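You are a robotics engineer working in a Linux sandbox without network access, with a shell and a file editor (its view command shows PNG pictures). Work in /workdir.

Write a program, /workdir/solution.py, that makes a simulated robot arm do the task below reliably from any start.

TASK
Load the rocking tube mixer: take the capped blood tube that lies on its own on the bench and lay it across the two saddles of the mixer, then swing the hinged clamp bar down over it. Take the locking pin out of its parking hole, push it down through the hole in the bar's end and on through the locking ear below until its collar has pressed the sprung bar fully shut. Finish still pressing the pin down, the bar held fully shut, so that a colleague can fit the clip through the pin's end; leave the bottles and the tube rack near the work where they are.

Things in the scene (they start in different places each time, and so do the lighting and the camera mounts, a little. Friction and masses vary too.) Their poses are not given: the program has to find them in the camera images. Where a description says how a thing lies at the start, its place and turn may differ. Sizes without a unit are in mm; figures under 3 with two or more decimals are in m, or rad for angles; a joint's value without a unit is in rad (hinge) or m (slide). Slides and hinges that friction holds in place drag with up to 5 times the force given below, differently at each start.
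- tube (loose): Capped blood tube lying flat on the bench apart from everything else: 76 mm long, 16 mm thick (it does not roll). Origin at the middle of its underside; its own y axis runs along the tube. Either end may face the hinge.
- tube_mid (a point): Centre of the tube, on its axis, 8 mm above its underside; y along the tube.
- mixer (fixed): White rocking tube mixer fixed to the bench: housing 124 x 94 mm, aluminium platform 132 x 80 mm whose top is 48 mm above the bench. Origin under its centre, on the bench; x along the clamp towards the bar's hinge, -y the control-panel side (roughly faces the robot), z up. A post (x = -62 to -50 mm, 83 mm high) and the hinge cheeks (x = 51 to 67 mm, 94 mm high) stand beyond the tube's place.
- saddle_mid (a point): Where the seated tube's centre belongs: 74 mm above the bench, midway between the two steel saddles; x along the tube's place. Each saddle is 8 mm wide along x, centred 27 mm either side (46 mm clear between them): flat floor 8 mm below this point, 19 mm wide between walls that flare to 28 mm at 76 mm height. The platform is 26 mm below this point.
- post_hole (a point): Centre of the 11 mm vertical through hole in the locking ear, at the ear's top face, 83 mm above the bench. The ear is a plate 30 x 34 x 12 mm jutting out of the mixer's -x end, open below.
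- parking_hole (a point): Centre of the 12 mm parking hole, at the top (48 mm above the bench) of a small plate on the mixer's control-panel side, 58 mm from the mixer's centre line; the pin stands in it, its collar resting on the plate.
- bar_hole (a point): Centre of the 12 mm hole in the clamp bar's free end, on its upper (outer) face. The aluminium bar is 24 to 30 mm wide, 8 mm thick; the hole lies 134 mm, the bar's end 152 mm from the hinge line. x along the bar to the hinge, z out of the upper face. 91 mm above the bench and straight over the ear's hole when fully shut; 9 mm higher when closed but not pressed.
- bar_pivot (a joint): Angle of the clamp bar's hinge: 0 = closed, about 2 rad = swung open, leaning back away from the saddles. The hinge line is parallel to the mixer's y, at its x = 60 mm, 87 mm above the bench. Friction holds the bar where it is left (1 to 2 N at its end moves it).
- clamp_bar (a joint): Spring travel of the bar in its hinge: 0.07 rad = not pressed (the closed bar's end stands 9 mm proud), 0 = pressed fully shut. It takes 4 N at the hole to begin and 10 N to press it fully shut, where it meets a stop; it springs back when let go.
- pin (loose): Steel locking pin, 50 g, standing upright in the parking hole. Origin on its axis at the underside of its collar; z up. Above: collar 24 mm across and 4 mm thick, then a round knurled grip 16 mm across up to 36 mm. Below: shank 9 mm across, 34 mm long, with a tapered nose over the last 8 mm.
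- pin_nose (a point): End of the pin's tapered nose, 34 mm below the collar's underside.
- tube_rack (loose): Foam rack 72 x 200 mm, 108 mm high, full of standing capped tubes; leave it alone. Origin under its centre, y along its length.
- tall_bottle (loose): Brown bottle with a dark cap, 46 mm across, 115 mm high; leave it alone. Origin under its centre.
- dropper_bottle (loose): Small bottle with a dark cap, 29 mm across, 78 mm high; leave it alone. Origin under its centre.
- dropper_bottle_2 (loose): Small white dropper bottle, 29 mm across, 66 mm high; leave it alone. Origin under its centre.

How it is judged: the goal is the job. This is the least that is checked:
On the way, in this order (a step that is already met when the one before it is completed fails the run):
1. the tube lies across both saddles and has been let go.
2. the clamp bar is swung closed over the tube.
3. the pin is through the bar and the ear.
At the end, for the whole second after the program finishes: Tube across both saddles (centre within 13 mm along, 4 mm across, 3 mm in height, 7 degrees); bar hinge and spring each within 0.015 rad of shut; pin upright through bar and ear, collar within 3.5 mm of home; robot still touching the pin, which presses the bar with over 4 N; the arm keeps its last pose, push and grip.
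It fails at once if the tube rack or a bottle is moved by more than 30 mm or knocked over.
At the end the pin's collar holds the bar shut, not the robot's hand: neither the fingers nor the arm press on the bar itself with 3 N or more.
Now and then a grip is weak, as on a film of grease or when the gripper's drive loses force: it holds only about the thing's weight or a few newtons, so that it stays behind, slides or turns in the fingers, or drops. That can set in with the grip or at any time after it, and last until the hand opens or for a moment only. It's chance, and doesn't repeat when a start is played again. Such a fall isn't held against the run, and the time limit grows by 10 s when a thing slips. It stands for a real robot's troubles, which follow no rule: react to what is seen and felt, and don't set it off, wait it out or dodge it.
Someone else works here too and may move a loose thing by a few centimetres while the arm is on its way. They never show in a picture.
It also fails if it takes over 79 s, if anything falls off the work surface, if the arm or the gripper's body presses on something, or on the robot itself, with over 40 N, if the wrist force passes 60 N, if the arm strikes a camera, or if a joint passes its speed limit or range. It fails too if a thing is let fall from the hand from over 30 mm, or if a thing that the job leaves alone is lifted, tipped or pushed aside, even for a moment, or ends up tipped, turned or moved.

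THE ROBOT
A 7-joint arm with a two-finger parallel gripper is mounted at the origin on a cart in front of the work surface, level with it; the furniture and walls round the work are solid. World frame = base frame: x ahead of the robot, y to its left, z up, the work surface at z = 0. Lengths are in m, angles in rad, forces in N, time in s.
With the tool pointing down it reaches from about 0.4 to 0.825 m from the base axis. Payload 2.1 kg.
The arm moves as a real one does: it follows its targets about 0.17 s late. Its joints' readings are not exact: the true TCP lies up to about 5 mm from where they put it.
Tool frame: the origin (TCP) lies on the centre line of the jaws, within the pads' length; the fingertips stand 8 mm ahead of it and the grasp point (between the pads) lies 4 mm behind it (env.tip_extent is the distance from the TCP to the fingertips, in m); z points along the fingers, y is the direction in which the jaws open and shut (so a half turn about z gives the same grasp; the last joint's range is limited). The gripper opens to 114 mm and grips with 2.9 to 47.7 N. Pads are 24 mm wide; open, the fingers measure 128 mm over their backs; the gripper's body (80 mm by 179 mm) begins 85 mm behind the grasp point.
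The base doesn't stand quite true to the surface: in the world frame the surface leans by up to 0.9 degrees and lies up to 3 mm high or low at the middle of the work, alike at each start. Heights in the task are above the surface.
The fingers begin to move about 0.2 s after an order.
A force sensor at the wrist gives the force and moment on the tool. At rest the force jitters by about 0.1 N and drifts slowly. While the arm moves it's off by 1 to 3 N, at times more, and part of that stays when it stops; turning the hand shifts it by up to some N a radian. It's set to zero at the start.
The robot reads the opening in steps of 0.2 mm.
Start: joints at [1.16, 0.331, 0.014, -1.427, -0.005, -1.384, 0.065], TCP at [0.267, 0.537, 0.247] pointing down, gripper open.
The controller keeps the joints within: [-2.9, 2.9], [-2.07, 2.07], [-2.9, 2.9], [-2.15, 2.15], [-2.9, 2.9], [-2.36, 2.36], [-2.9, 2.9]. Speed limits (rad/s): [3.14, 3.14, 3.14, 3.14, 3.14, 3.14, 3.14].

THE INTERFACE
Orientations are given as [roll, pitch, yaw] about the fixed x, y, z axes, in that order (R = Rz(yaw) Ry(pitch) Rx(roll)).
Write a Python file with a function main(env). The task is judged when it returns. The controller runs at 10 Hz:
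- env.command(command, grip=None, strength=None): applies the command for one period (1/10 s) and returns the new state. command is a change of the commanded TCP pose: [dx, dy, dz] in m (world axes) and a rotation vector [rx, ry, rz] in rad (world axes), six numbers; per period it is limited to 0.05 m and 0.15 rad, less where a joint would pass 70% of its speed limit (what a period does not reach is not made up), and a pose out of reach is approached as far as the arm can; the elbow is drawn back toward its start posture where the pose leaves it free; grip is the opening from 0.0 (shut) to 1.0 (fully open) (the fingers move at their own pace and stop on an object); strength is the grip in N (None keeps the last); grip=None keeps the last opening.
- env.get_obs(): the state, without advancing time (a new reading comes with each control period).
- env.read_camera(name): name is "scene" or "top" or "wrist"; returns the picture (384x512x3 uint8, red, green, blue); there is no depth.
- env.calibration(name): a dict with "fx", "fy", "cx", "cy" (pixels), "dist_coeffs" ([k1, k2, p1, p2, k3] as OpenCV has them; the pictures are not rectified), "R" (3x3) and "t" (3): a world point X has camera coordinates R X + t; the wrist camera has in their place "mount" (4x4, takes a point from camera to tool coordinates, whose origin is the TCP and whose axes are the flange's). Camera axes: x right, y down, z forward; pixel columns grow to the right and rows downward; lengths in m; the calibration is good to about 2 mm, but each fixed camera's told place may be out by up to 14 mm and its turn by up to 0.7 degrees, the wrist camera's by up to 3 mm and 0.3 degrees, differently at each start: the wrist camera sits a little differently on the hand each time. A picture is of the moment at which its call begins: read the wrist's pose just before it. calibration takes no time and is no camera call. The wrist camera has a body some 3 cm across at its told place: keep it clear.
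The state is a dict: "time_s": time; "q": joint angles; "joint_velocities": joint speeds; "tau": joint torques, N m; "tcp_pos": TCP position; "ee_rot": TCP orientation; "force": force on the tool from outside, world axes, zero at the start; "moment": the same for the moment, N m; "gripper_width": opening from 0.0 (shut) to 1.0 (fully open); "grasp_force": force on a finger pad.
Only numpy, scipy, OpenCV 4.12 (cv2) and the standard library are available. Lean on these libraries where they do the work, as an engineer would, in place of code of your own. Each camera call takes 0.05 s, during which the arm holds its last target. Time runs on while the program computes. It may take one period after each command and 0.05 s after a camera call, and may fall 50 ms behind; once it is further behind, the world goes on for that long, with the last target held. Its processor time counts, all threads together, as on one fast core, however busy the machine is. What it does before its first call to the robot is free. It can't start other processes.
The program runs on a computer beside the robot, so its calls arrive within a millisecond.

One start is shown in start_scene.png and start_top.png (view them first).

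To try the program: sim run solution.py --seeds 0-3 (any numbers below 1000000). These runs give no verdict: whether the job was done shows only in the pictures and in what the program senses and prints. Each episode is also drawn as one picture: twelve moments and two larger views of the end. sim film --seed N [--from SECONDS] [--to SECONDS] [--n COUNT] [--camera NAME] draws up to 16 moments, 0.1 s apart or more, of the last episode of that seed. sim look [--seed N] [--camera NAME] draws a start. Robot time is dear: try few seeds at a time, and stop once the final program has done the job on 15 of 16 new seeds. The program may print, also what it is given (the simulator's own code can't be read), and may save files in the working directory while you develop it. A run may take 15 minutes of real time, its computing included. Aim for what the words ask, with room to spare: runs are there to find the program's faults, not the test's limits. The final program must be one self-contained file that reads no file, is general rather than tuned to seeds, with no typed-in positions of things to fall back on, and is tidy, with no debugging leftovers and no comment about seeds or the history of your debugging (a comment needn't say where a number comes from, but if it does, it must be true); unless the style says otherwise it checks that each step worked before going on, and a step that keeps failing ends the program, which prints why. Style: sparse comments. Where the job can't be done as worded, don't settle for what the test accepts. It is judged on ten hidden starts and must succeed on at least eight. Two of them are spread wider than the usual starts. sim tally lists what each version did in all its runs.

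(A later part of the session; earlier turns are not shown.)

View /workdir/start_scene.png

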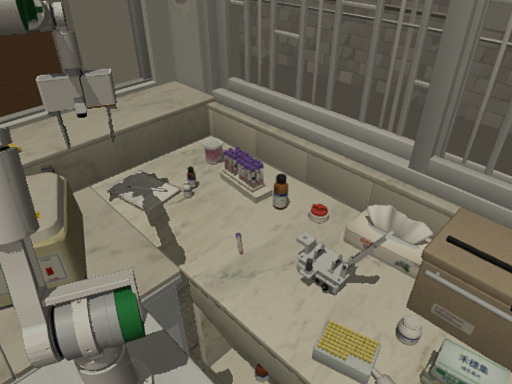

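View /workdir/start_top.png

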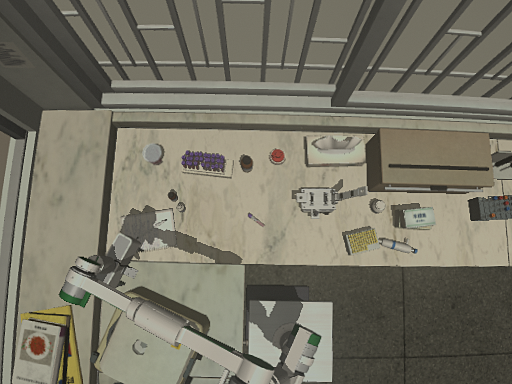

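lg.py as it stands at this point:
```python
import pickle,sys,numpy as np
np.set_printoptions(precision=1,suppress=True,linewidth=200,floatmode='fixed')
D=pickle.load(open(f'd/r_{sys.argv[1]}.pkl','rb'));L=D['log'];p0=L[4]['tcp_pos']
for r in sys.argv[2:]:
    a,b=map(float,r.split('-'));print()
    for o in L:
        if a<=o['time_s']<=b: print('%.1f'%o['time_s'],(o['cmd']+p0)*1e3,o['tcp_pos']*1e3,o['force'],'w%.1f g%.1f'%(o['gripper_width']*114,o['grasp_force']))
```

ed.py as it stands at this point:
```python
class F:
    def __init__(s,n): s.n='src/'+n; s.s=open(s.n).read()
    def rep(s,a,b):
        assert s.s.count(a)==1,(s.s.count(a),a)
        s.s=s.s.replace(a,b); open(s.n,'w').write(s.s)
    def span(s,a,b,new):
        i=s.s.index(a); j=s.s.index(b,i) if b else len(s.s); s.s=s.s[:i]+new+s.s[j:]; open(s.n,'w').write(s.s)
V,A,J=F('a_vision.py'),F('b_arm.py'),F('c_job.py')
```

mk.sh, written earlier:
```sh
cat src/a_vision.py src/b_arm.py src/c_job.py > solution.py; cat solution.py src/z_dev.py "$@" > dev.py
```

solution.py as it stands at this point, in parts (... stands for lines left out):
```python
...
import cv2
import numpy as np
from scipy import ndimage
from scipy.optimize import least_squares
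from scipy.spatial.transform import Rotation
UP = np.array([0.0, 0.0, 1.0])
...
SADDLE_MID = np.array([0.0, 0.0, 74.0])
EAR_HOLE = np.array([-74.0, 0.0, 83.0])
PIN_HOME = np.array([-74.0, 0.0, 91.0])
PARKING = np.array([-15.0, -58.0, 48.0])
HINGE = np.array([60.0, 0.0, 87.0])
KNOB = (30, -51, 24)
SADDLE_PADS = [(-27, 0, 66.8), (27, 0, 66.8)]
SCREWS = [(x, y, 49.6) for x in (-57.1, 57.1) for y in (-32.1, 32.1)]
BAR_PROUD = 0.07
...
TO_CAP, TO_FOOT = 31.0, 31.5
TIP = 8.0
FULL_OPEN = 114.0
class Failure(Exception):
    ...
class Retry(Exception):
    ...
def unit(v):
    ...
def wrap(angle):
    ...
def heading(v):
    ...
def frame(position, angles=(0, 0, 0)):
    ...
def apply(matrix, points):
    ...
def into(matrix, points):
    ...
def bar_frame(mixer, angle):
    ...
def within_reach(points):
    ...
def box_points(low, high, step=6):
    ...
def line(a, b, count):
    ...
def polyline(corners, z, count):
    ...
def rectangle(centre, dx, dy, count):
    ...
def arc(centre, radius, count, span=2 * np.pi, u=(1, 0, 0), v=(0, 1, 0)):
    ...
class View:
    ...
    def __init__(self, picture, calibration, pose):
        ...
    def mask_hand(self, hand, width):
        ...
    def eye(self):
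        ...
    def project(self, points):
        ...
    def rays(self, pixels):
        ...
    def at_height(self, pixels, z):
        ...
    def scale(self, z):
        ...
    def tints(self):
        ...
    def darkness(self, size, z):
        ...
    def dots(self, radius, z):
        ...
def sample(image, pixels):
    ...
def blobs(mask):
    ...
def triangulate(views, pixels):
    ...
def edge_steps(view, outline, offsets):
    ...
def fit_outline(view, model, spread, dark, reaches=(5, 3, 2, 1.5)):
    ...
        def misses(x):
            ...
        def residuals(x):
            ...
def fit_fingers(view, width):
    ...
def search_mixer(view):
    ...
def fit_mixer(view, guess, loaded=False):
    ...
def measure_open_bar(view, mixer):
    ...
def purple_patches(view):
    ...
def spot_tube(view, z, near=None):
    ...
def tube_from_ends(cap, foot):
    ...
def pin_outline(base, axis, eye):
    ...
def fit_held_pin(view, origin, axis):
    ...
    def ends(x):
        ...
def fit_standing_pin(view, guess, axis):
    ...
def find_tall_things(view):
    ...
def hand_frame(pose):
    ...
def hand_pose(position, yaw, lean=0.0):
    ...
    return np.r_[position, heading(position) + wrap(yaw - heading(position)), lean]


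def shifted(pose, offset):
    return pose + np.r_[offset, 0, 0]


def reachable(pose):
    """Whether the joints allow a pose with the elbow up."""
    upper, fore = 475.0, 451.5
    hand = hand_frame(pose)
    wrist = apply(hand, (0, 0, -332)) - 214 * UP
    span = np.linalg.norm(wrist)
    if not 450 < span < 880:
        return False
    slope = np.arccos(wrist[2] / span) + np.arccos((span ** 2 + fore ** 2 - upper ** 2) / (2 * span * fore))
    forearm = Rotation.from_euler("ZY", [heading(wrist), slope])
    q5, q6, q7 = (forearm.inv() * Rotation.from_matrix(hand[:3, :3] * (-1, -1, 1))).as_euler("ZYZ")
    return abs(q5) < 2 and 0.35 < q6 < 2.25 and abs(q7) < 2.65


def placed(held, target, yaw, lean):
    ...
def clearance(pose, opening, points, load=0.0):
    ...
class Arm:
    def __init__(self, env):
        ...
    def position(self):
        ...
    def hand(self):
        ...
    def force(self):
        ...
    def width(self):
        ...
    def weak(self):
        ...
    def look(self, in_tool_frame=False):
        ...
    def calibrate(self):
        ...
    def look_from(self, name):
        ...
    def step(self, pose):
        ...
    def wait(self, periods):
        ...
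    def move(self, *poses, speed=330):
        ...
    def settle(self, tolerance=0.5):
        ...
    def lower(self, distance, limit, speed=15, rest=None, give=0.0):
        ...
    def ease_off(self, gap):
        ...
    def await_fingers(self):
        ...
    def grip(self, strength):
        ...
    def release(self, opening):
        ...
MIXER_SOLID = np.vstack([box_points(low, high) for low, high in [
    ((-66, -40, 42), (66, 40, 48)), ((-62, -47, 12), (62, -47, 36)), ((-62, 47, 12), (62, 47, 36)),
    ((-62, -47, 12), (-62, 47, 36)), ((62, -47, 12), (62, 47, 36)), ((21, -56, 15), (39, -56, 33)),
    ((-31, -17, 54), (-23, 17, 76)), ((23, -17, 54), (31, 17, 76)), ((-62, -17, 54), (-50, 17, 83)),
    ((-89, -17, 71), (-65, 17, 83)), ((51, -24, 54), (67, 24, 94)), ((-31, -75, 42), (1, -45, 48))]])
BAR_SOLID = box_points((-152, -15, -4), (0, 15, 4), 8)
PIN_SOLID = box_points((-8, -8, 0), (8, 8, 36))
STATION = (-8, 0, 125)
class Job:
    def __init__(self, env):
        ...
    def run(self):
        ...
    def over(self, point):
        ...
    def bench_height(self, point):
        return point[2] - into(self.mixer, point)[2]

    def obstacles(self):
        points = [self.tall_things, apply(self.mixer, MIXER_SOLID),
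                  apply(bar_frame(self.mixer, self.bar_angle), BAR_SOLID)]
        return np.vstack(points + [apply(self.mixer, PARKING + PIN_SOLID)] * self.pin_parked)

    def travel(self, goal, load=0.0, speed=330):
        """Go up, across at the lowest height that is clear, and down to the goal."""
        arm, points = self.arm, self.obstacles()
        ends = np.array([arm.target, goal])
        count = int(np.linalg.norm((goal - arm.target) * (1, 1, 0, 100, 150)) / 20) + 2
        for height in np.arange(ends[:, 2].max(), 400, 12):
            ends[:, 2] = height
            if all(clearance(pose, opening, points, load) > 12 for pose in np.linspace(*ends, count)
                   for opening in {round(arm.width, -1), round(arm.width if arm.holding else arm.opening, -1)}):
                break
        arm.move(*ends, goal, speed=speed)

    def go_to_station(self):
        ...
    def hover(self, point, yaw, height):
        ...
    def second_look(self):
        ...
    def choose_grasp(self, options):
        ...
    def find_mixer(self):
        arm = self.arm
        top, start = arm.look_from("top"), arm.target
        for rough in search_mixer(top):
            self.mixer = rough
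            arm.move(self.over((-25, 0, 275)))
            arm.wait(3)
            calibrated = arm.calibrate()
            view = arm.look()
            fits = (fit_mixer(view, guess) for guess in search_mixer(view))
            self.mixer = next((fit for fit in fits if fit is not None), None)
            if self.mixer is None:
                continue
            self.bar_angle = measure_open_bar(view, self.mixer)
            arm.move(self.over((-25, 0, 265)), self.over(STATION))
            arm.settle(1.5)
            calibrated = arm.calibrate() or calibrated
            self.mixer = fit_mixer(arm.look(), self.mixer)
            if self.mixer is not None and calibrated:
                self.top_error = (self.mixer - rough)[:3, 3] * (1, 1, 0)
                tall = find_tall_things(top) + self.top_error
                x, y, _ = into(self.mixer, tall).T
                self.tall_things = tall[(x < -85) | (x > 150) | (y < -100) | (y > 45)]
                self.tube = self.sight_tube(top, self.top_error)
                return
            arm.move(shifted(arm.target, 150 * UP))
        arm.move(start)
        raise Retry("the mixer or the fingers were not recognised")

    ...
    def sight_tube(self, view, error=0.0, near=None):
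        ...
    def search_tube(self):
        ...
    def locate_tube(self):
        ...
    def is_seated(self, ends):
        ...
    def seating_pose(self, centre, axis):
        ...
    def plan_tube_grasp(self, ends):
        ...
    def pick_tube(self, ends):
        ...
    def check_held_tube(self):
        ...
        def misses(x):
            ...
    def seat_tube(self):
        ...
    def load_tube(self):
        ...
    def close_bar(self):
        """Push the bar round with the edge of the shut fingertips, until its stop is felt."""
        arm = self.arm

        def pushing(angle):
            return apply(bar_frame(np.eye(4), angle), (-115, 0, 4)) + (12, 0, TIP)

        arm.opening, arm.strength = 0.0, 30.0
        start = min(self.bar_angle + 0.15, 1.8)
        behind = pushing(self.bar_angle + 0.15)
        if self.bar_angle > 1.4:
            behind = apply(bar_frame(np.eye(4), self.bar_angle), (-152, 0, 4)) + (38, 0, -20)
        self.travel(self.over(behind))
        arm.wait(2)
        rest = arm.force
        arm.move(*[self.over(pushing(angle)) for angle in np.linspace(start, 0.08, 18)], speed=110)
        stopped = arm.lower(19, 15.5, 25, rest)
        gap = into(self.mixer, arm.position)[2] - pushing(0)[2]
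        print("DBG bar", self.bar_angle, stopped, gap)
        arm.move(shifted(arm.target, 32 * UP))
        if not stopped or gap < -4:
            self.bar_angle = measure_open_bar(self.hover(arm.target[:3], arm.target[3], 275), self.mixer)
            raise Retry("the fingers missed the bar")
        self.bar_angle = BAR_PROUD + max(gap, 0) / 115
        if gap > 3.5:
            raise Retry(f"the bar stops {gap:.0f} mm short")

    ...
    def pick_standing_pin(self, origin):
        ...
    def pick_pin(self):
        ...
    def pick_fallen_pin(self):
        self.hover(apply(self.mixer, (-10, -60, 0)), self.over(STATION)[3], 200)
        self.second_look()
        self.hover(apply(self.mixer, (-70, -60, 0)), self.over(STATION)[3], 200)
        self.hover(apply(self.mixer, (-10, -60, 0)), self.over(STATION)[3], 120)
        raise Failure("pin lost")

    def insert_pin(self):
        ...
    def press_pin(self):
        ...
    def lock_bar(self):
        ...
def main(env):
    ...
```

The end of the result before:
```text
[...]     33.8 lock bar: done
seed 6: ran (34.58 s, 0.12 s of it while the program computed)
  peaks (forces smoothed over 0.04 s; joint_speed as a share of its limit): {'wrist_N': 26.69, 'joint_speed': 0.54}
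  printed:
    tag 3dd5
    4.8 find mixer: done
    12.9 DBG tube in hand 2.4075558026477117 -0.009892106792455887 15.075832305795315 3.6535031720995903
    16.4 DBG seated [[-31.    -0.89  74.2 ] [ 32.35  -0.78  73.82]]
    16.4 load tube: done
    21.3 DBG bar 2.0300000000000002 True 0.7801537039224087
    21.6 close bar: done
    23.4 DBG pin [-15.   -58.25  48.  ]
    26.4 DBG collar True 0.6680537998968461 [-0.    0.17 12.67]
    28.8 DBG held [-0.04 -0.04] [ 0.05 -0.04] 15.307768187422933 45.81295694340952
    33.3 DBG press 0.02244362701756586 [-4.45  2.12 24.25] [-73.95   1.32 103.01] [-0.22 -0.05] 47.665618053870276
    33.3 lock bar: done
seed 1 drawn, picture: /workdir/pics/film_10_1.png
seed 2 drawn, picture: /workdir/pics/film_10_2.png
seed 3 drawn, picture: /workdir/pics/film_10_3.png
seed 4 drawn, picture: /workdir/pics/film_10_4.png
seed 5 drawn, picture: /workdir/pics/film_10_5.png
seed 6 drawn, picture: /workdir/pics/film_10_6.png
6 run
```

```bash
cd /workdir; cat > pk.py <<'E'
import pickle,sys,numpy as np
from scipy import ndimage
for t in sys.argv[1:]:
    L=pickle.load(open(f'd/r_{t}.pkl','rb'))['log'];f=np.array([np.linalg.norm(o['force']) for o in L]);l,n=ndimage.label(f>4)
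    print(t,[(round(L[p[0]]['time_s'],1),round(f[p[0]])) for p in ndimage.maximum_position(f,l,range(1,n+1))])
E
python3 pk.py 5f2e 8641 49fe c36a 25f0 3dd5; python3 lg.py 3dd5 9.3-14.8 20.3-21.6 25.5-27.6 31.5-34
```

View /workdir/pics/film_10_6.png

```text
5f2e [(8.9, 9), (13.5, 7), (20.3, 23), (20.7, 4), (26.1, 9), (33.4, 21)]
8641 [(9.7, 9), (14.8, 12), (21.7, 28), (26.7, 10), (27.5, 4), (33.8, 23)]
49fe [(8.4, 12), (13.1, 10), (20.1, 23), (25.7, 7), (32.9, 21)]
c36a [(9.9, 9), (14.9, 12), (19.0, 5), (21.7, 20), (27.3, 8), (33.8, 22)]
25f0 [(9.4, 8), (14.0, 9), (20.9, 26), (26.6, 11), (33.4, 21)]
3dd5 [(9.3, 7), (14.4, 15), (18.6, 5), (21.4, 28), (26.4, 10), (33.2, 24)]

9.4 [586.3 258.6  13.8] [586.6 257.0  10.4] [ 0.4 -0.5  5.0] w36.0 g2.4
9.5 [586.3 258.6  13.8] [586.6 257.0  10.5] [ 0.2 -0.3  1.8] w36.0 g0.9
9.6 [586.3 258.6  13.8] [586.1 256.3  10.7] [ 0.3 -0.4  0.0] w27.6 g0.0
9.7 [586.3 258.6  13.8] [585.9 256.8  11.4] [ 0.5 -0.4  0.1] w14.8 g17.1
9.8 [586.3 258.6  13.8] [586.1 256.9  12.3] [ 0.5 -0.2 -0.0] w14.8 g30.0
9.9 [586.3 258.6  24.2] [586.1 256.9  13.3] [ 0.5  0.0 -0.6] w15.1 g16.8
10.0 [586.3 258.6  45.1] [584.2 255.9  18.2] [ 0.1 -0.2 -1.4] w15.1 g3.8
10.1 [586.3 258.6  76.4] [582.7 255.2  32.5] [ 0.1  0.0 -0.3] w15.1 g3.7
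10.2 [586.3 258.4 107.4] [584.8 256.2  57.0] [ 1.2 -0.3 -0.3] w15.1 g3.7
10.3 [583.6 249.3 128.0] [585.4 256.3  86.1] [ 0.7 -0.1  0.5] w15.1 g3.7
10.4 [578.3 231.5 138.2] [583.2 254.2 111.3] [-0.2  1.3  0.2] w15.1 g3.7
10.5 [570.5 205.0 138.2] [581.5 242.6 129.4] [1.3 1.5 1.0] w15.1 g3.7
10.6 [562.7 178.6 138.2] [576.0 221.7 137.4] [ 0.4 -0.6  0.8] w15.1 g3.7
10.7 [554.9 152.1 138.2] [568.7 196.1 139.5] [ 0.7 -1.0 -0.7] w15.1 g3.7
10.8 [547.1 125.7 138.2] [561.3 169.6 140.1] [ 0.2 -0.8 -0.8] w15.1 g3.7
10.9 [539.3  99.2 138.2] [553.8 142.6 140.3] [ 0.4 -0.6  0.2] w15.1 g3.7
11.0 [531.5  72.8 138.2] [546.2 115.3 140.3] [-0.3 -0.5  0.2] w15.1 g3.7
11.1 [523.7  46.3 138.2] [538.5  88.5 140.4] [-0.7  0.3  0.6] w15.1 g3.7
11.2 [515.9  19.9 138.2] [530.8  62.8 140.4] [ 0.9 -0.5  0.2] w15.1 g3.7
11.3 [508.1  -6.5 138.2] [523.1  37.1 140.4] [-0.9 -0.8  0.5] w15.1 g3.7
11.4 [500.8 -31.6 136.6] [515.4  10.8 140.3] [-0.5  0.2 -0.5] w15.1 g3.7
11.5 [496.0 -47.8 124.6] [508.1 -15.3 139.1] [-0.6 -0.6  1.5] w15.1 g3.7
11.6 [493.8 -55.3 112.6] [501.5 -37.3 132.7] [-0.2 -1.1 -0.3] w15.1 g3.7
11.7 [493.8 -55.3 102.2] [495.4 -52.4 124.1] [-0.2 -1.5  0.2] w15.1 g3.7
11.8 [493.8 -55.3 102.2] [493.7 -56.7 114.0] [-0.3 -0.7  0.1] w15.1 g3.7
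11.9 [493.8 -55.3 102.2] [494.5 -54.2 107.7] [-0.3  0.2 -0.1] w15.1 g3.7
12.0 [493.8 -55.3 102.2] [495.7 -54.3 105.1] [-0.6 -0.3 -0.0] w15.1 g3.7
12.1 [493.8 -55.3 102.2] [495.6 -56.9 103.9] [-0.7 -0.2  0.0] w15.1 g3.7
12.2 [493.0 -55.1 101.2] [495.0 -58.0 103.1] [-0.4 -0.2  0.0] w15.1 g3.7
12.3 [493.0 -55.1 101.2] [494.4 -57.6 102.2] [-0.4 -0.2 -0.0] w15.1 g3.7
12.4 [492.9 -54.5 101.0] [493.9 -57.3 101.7] [-0.4 -0.1  0.1] w15.1 g3.7
12.5 [492.9 -54.5 101.0] [493.5 -56.7 101.3] [-0.5 -0.1  0.0] w15.1 g3.7
12.6 [493.3 -54.4 101.3] [493.2 -56.2 101.1] [-0.4 -0.2  0.1] w15.1 g3.7
12.7 [493.3 -54.4 101.3] [493.0 -56.0 101.0] [-0.4 -0.1  0.2] w15.1 g3.7
12.8 [493.8 -54.7 101.7] [492.9 -55.9 101.0] [-0.3 -0.3 -0.0] w15.1 g3.7
12.9 [493.8 -54.7 101.7] [492.8 -56.0 101.0] [-0.3 -0.2 -0.1] w15.1 g3.7
13.0 [494.0 -55.0  99.4] [492.7 -56.1 100.9] [-0.3 -0.2 -0.0] w15.1 g3.7
13.1 [494.3 -55.8  94.7] [493.3 -56.3 100.0] [-0.2  0.0  0.1] w15.1 g3.7
13.2 [494.6 -56.5  90.1] [495.1 -56.7  97.8] [-0.3 -0.2 -0.2] w15.1 g3.7
13.3 [494.7 -56.9  87.7] [496.2 -57.1  94.2] [-0.4 -0.4 -0.3] w15.1 g3.7
13.4 [494.7 -56.9  85.7] [495.9 -57.6  90.5] [-0.6 -0.1 -0.3] w15.1 g3.7
13.5 [494.7 -56.9  83.7] [495.6 -57.9  87.7] [-0.6  0.1 -0.3] w15.1 g3.7
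13.6 [494.7 -56.9  81.7] [495.3 -58.3  85.5] [-0.5 -0.0 -0.1] w15.1 g3.7
13.7 [494.7 -56.9  79.7] [495.2 -58.6  83.4] [-0.3 -0.1 -0.0] w15.1 g3.7
13.8 [494.7 -56.9  77.7] [495.0 -58.9  81.3] [-0.3 -0.3  0.2] w15.1 g3.7
13.9 [494.7 -56.9  75.7] [495.0 -58.9  79.2] [-0.5 -0.3 -0.2] w15.1 g3.7
14.0 [494.7 -56.9  73.7] [495.0 -58.8  77.2] [-0.4 -0.1 -0.3] w15.1 g3.7
14.1 [494.7 -56.9  71.7] [495.0 -58.7  75.2] [-0.5 -0.0  0.1] w15.1 g3.7
14.2 [494.7 -56.9  69.7] [495.0 -58.6  73.3] [-0.5 -0.2  0.5] w15.1 g3.7
14.3 [494.7 -56.9  67.7] [495.0 -58.6  72.7] [-0.7  0.1  9.6] w14.8 g30.0
14.4 [494.7 -56.9  73.0] [495.0 -58.6  72.6] [-1.7  0.2 14.5] w14.8 g30.0
14.5 [494.7 -56.9  73.0] [495.0 -58.6  72.6] [-0.6 -0.0 12.0] w14.8 g30.0
14.6 [494.7 -56.9  73.0] [495.0 -58.6  72.7] [-0.7 -0.1 10.3] w14.8 g30.0
14.7 [494.7 -56.9  73.0] [494.3 -58.1  72.1] [-0.4 -0.3  1.6] w23.2 g0.0

20.4 [478.7 -16.7 116.0] [480.7 -22.7 133.6] [-0.6 -1.1  1.0] w0.5 g0.7
20.5 [478.3 -15.4 109.1] [479.7 -19.6 123.3] [-0.1 -1.2  1.2] w0.5 g0.7
20.6 [478.1 -14.8 105.7] [479.1 -17.3 114.7] [-0.0 -1.8  1.7] w0.5 g0.7
20.7 [478.1 -14.8 103.3] [478.8 -15.9 109.0] [-0.6 -1.3  1.0] w0.5 g0.6
20.8 [478.1 -14.8 100.9] [478.7 -15.6 105.7] [-0.5 -1.0  4.2] w0.5 g2.1
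20.9 [478.1 -14.8  98.5] [478.9 -15.3 103.8] [-1.2 -1.0  6.3] w0.5 g3.0
21.0 [478.1 -14.8  96.2] [479.1 -15.2 101.7] [-1.7 -0.4  8.0] w0.5 g3.9
21.1 [478.1 -14.8  93.8] [479.2 -15.0  99.7] [-2.0 -0.7  9.7] w0.5 g4.9
21.2 [478.1 -14.8  91.4] [479.4 -14.8  97.9] [-2.8 -0.3 12.3] w0.5 g6.2
21.3 [478.1 -14.8  89.0] [480.0 -14.6  97.4] [-4.7  0.7 22.5] w0.5 g11.2
21.4 [478.1 -14.8  99.7] [480.2 -14.5  97.2] [-6.2  0.5 27.0] w0.5 g13.4
21.5 [478.1 -14.8 110.4] [479.3 -14.9  98.0] [-1.9 -0.4 11.8] w0.5 g6.0
21.6 [478.1 -14.8 121.0] [478.7 -15.3 103.3] [-0.4 -1.4  6.2] w0.5 g3.1

25.5 [434.3 -61.3  64.0] [435.0 -62.8  64.3] [-0.3  0.0  0.1] w18.8 g0.0
25.6 [434.2 -61.4  63.8] [435.0 -62.9  64.3] [-0.3  0.1  0.1] w18.6 g0.0
25.7 [434.2 -61.4  63.8] [434.9 -63.0  64.1] [-0.4  0.2  0.1] w18.6 g0.0
25.8 [434.2 -61.4  62.3] [434.7 -63.1  64.0] [-0.2  0.0  0.1] w18.6 g0.0
25.9 [434.2 -61.4  60.8] [434.6 -63.1  63.2] [-0.4 -0.1  0.1] w18.6 g0.0
26.0 [434.2 -61.4  59.3] [434.5 -63.1  61.9] [-0.5 -0.0  0.3] w18.6 g0.0
26.1 [434.2 -61.4  57.8] [434.4 -63.1  60.4] [-0.4 -0.0  0.1] w18.6 g0.0
26.2 [434.2 -61.4  56.3] [434.4 -63.1  58.9] [-0.2  0.1  0.1] w18.6 g0.0
26.3 [434.2 -61.4  54.8] [434.5 -63.2  58.0] [-0.7  0.4  4.6] w18.6 g2.2
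26.4 [434.2 -61.4  58.8] [434.5 -63.2  57.8] [-1.4  0.2  9.5] w18.6 g4.3
26.5 [434.2 -61.4  58.8] [434.5 -63.2  57.8] [-0.6  0.2  8.8] w18.6 g4.2
26.6 [434.2 -61.4  58.8] [434.5 -63.2  57.8] [-0.6  0.3  8.1] w18.6 g3.9
26.7 [434.2 -61.4  58.8] [435.5 -62.9  57.9] [-0.4  1.5  8.4] w15.3 g46.5
26.8 [434.2 -61.4  58.8] [435.5 -62.9  57.9] [-0.4  1.3  8.4] w15.3 g46.5
27.0 [434.2 -61.4  64.4] [435.5 -62.9  58.0] [0.3 1.0 5.0] w15.3 g46.2
27.1 [434.2 -61.4  75.7] [433.9 -63.1  59.4] [ 1.8  0.1 -1.5] w15.3 g45.8
27.2 [434.2 -61.4  92.6] [433.8 -62.9  67.8] [ 2.5 -0.1 -1.4] w15.3 g45.9
27.3 [434.2 -61.4 109.5] [433.7 -63.0  81.5] [ 1.1  0.0 -0.7] w15.3 g45.9
27.4 [434.2 -61.4 126.5] [431.1 -63.0  96.9] [-1.0 -0.4 -1.0] w15.3 g45.8
27.5 [434.2 -61.4 143.4] [430.6 -63.1 113.5] [-0.8  0.1 -0.9] w15.3 g45.8
27.6 [436.1 -56.8 155.3] [432.2 -63.1 130.1] [-0.3  0.1 -0.6] w15.3 g45.8

31.5 [467.0  14.1 109.3] [467.3  12.6 111.7] [-0.9 -0.1  1.8] w15.3 g46.0
31.6 [467.0  14.1 108.0] [467.4  12.6 111.1] [-1.0  0.1  3.2] w15.3 g46.0
31.7 [467.0  14.1 106.7] [467.5  12.7 109.9] [-0.8  0.3  3.9] w15.3 g46.1
31.8 [467.0  14.1 105.4] [467.5  12.8 108.5] [-0.9  0.3  4.8] w15.3 g46.2
31.9 [467.0  14.1 104.1] [467.6  12.8 107.2] [-0.9  0.7  5.4] w15.3 g46.2
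32.0 [467.0  14.1 102.8] [467.6  12.9 105.9] [-0.7  0.7  6.2] w15.3 g46.3
32.1 [467.0  14.1 101.5] [467.6  12.9 104.8] [-0.7  0.8  6.9] w15.3 g46.3
32.2 [467.0  14.1 100.2] [467.7  12.9 103.7] [-0.7  0.6  7.6] w15.3 g46.4
32.3 [467.0  14.1  98.9] [467.7  12.9 102.7] [-0.8  0.6  8.5] w15.3 g46.5
32.4 [467.0  14.1  97.6] [467.6  13.0 101.6] [-1.0  0.9  9.4] w15.3 g46.6
32.5 [467.0  14.1  96.3] [467.8  13.1 101.1] [-1.7  1.5 13.4] w15.3 g47.0
32.6 [467.0  14.1  95.0] [468.2  13.3 100.8] [-3.0  1.7 17.5] w15.3 g47.2
32.7 [467.0  14.1  95.0] [468.4  13.3 100.6] [-4.1  1.9 21.6] w15.3 g47.5
32.8 [467.0  14.1  95.0] [468.4  13.3 100.5] [-4.6  2.0 22.9] w15.3 g47.6
32.9 [467.0  14.1  95.0] [468.5  13.3 100.5] [-4.8  2.1 23.2] w15.3 g47.6
33.0 [467.0  14.1  95.0] [468.4  13.3 100.5] [-4.9  2.0 23.4] w15.3 g47.6
33.1 [467.0  14.1  95.0] [468.4  13.3 100.5] [-4.8  1.9 23.4] w15.3 g47.7
33.2 [467.0  14.1  95.0] [468.4  13.3 100.5] [-4.8  2.0 23.5] w15.3 g47.7
```

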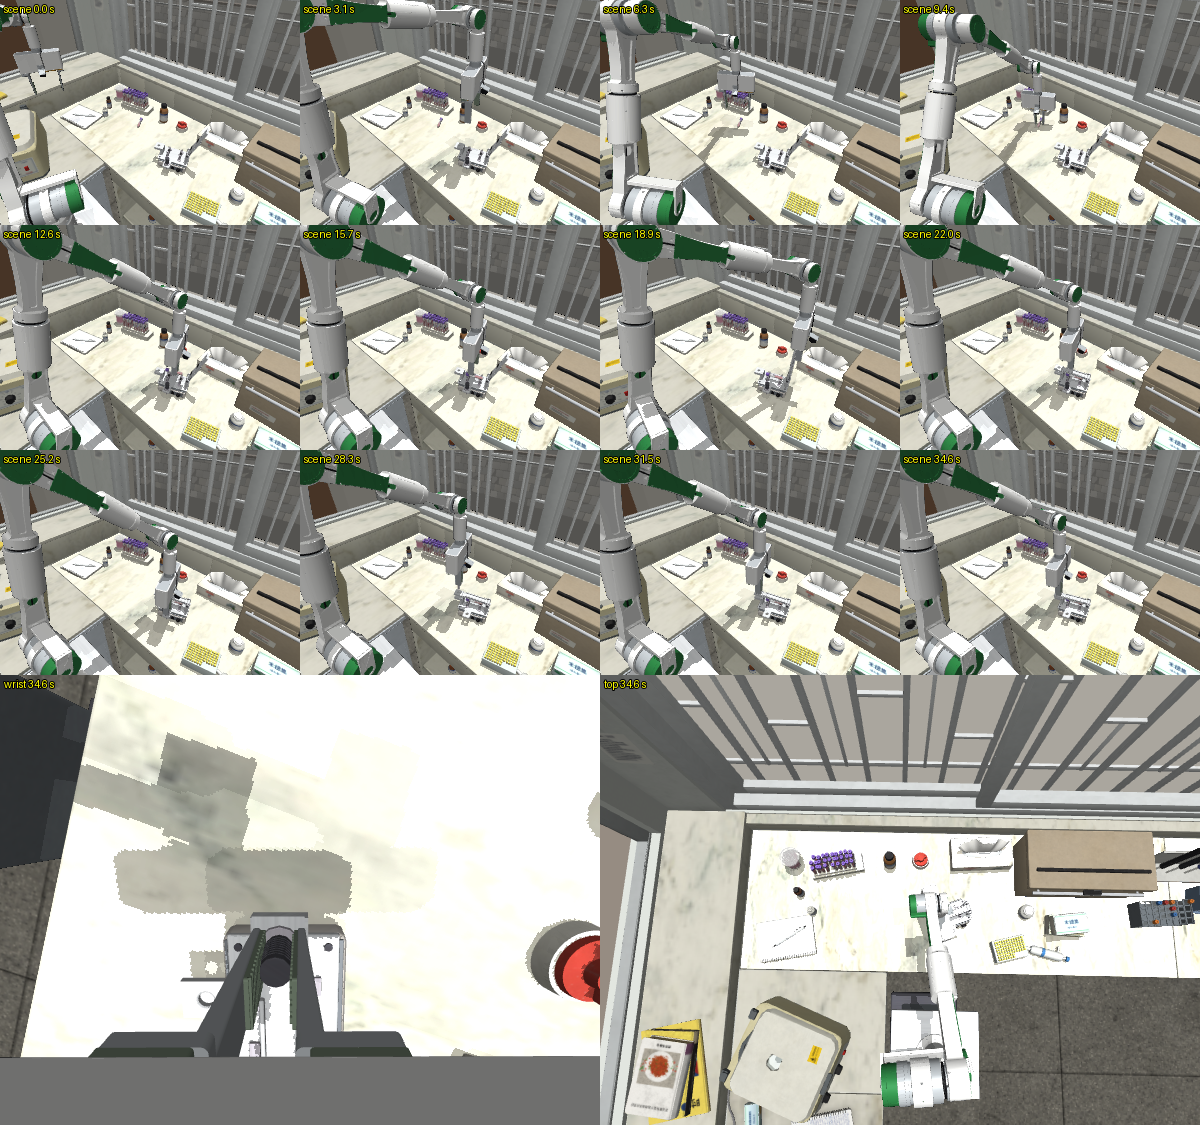

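```bash
cd /workdir; python3 - <<'E'
from ed import *
A.span("    def move(","    def lower",'''    def follow(self, path):
        """Step along a path; back off if the hand runs into something."""
        for i, pose in enumerate(path):
            self.step(pose)
            if i > 4 and np.linalg.norm(self.force) > 24:
                for back in (1, 2, 3, 4):
                    self.step(path[i - back])
                raise Retry("the hand met something on its way")

    def move(self, *poses, speed=320):
        """Move in straight legs, each starting and ending gently and overlapping the last a little."""
        legs = np.diff([self.target, *poses], axis=0)
        lengths, turns = np.linalg.norm(legs[:, :3], axis=1), np.linalg.norm(legs[:, 3:], axis=1)
        times = np.max([lengths / speed, np.sqrt(lengths / 170), turns / 0.9, np.sqrt(turns / 2)], 0) + 1e-3
        ends = np.cumsum(times - np.r_[0, np.minimum(0.25, 0.4 * np.minimum(times[1:], times[:-1]))])
        ticks = 0.1 * np.arange(1, np.ceil(10 * ends[-1]) + 1)
        self.follow(self.target + ease(1 + (ticks[:, None] - ends) / times) @ legs)

    def sweep(self, poses, speed):
        """Move along a curve without stopping on the way."""
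        path = np.array([self.target, *poses])
        along = np.r_[0, np.cumsum(np.linalg.norm(np.diff(path[:, :3], axis=0), axis=1))]
        ticks = along[-1] * ease(np.linspace(0, 1, int(10 * along[-1] / speed) + 3)[1:])
        self.follow(np.column_stack([np.interp(ticks, along, column) for column in path.T]))

    def settle(self, tolerance=0.6):
        """Come to rest and take out what the arm lacks of its target."""
        self.wait(5)
        for _ in range(3):
            error = self.target[:3] - self.position
            turn = Rotation.from_matrix(hand_frame(self.target)[:3, :3] @ self.hand[:3, :3].T).as_rotvec()
            if np.linalg.norm(error) < tolerance and np.linalg.norm(turn) < 0.01:
                return
            gain = 0.35 if np.linalg.norm(error) < 5 else 0.6
            self.state = self.env.command(gain * np.r_[error / 1000, turn])
            self.wait(1)

''')
A.rep('''def reachable''','''def ease(share):
    share = np.clip(share, 0, 1)
    return share ** 2 * (3 - 2 * share)


def reachable''')
J.rep("load=0.0, speed=330","load=0.0");J.rep("arm.move(*ends, goal, speed=speed)","arm.move(*ends, goal)")
J.rep("arm.move(self.over((-25, 0, 265)), self.over(STATION))","arm.move(self.over((-25, 0, 265)), self.over(STATION))")
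J.span("        arm.move(*[self.over(pushing","        gap = into",'''        arm.sweep([self.over(pushing(angle)) for angle in np.linspace(start, -0.02, 24)], speed=90)
        arm.wait(1)
        stopped = arm.lower(10, 15, 12, rest)
''')
J.rep("        self.hover(apply(self.mixer, (-70, -60, 0)), self.over(STATION)[3], 200)\n","        self.arm.look_from('scene')\n")
E
cat > h_drop.py <<'E'
def hooks():
    ins=Job.insert_pin; st=Arm.step; S=dict(n=None,done=False)
    def insert(self,*a):
        if not S['done']:
            S['done']=True; S['n']=5+int(abs(self.mixer[0,3])*1000)%10; print('HOOK drop after',S['n'])
        return ins(self,*a)
    def step(self,pose):
        if S['n'] is not None:
            S['n']-=1
            if S['n']==0: self.opening=17.5
            if S['n']==-4: self.opening=0; S['n']=None
        st(self,pose)
    Job.insert_pin=insert; Arm.step=step
    def load_tube(self): pass
    if SKIP: Job.load_tube=load_tube
SKIP=True
E
sh mk.sh h_drop.py; sim run dev.py --seeds 7-11
```

```text
seed 7: ran (31.84 s, 0.19 s of it while the program computed)
  peaks (forces smoothed over 0.04 s; joint_speed as a share of its limit): {'wrist_N': 21.43, 'joint_speed': 0.36}
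  printed:
    tag 59d1
    5.4 find mixer: done
    5.4 load tube: done
    11.2 DBG bar 2.0100000000000007 True 1.8615926714728488
    11.7 close bar: done
    13.7 DBG pin [-14.94 -58.3   48.  ]
    17.0 DBG collar True 0.8080386985097405 [ 0.24 -0.12 12.81]
    17.4 HOOK drop after 6
    18.7 lock bar: it slipped out of the fingers
    21.2 DBG pin [-15.44 -59.52  48.01]
    24.1 DBG collar True 0.8087399035131426 [ 0.22 -0.06 12.81]
    26.6 DBG held [ 0.07 -0.04] [ 4.89 -0.04] 15.307768187422933 39.999893521744525
    30.5 DBG press 5.57857625194363 [-3.78  0.69 21.88] [-73.67   1.47 108.57] [ 4.32 -0.03] 40.00056275166571
    30.5 lock bar: done
seed 8: ran (30.21 s, 0.16 s of it while the program computed)
  peaks (forces smoothed over 0.04 s; joint_speed as a share of its limit): {'wrist_N': 21.55, 'joint_speed': 0.48}; upsets: ['tube was moved 16 mm at 10.1 s']
  printed:
    tag 5c27
    5.1 find mixer: done
    5.1 load tube: done
    10.7 DBG bar 2.0200000000000005 True 1.7852659744395112
    11.2 close bar: done
    13.3 DBG pin [-14.75 -58.56  48.  ]
    16.6 DBG collar True 1.1599126278539202 [ 0.01  0.05 13.16]
    17.0 HOOK drop after 13
    17.5 lock bar: it slipped out of the fingers
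    19.6 DBG pin [-14.97 -58.83  48.01]
    22.6 DBG collar True 1.1159042979030218 [-0.4   0.04 13.12]
    25.1 DBG held [ 0.22 -0.04] [ 5.77 -0.04] 15.307768187422933 39.99975070819346
    28.9 DBG press 5.807016206446235 [-2.91 -0.38 21.88] [-74.17   1.43 108.79] [ 5.53 -0.03] 40.00190053058759
    28.9 lock bar: done
seed 9: ran (31.96 s, 0.11 s of it while the program computed)
  peaks (forces smoothed over 0.04 s; joint_speed as a share of its limit): {'wrist_N': 20.87, 'joint_speed': 0.43}
  printed:
    tag 0704
    5.2 find mixer: done
    5.2 load tube: done
    11.1 DBG bar 2.0700000000000003 True 0.49503846043079136
    11.6 close bar: done
    13.5 DBG pin [-15.06 -58.19  48.  ]
    16.9 DBG collar True -0.13835388312728014 [ 0.18  0.04 11.86]
    17.3 HOOK drop after 5
    18.6 lock bar: it slipped out of the fingers
    21.0 DBG pin [-14.71 -58.77  48.01]
    24.0 DBG collar True -0.14038250065470237 [ 0.17  0.04 11.86]
    26.3 DBG held [-1.64 -0.04] [-1.48 -0.04] 15.307768187422933 48.694202877231874
    30.7 DBG press -0.26313641868465254 [-3.58  1.02 21.22] [-74.26   1.45 102.72] [-1.86 -0.04] 50.35854260902852
    30.7 lock bar: done
seed 10: ran (28.08 s, 0.08 s of it while the program computed)
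  peaks (forces smoothed over 0.04 s; joint_speed as a share of its limit): {'wrist_N': 17.6, 'joint_speed': 0.53}
  printed:
    tag de9c
    5.2 find mixer: done
    5.2 load tube: done
    11.2 DBG bar 2.1800000000000006 True 0.5937141171967824
    11.7 close bar: done
    13.8 DBG pin [-15. -58.  48.]
    17.4 DBG collar True 0.08957324432279279 [-0.34 -0.37 12.09]
    17.8 HOOK drop after 12
    19.8 lock bar: it slipped out of the fingers
    26.8 Stopped: pin lost
seed 11: ran (26.88 s, 0.18 s of it while the program computed)
  peaks (forces smoothed over 0.04 s; joint_speed as a share of its limit): {'wrist_N': 17.49, 'joint_speed': 0.34}
  printed:
    tag f469
    4.9 find mixer: done
    4.9 load tube: done
    10.6 DBG bar 1.9300000000000004 True 0.11550893290312558
    11.1 close bar: done
    13.1 DBG pin [-14.87 -58.15  48.  ]
    16.5 DBG collar True -0.45695484328464886 [ 0.27 -0.21 11.54]
    16.9 HOOK drop after 10
    18.6 lock bar: it slipped out of the fingers
    25.6 Stopped: pin lost
seed 7 drawn, picture: /workdir/pics/film_15_7.png
seed 8 drawn, picture: /workdir/pics/film_15_8.png
seed 9 drawn, picture: /workdir/pics/film_15_9.png
seed 10 drawn, picture: /workdir/pics/film_15_10.png
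seed 11 drawn, picture: /workdir/pics/film_15_11.png
5 run
```

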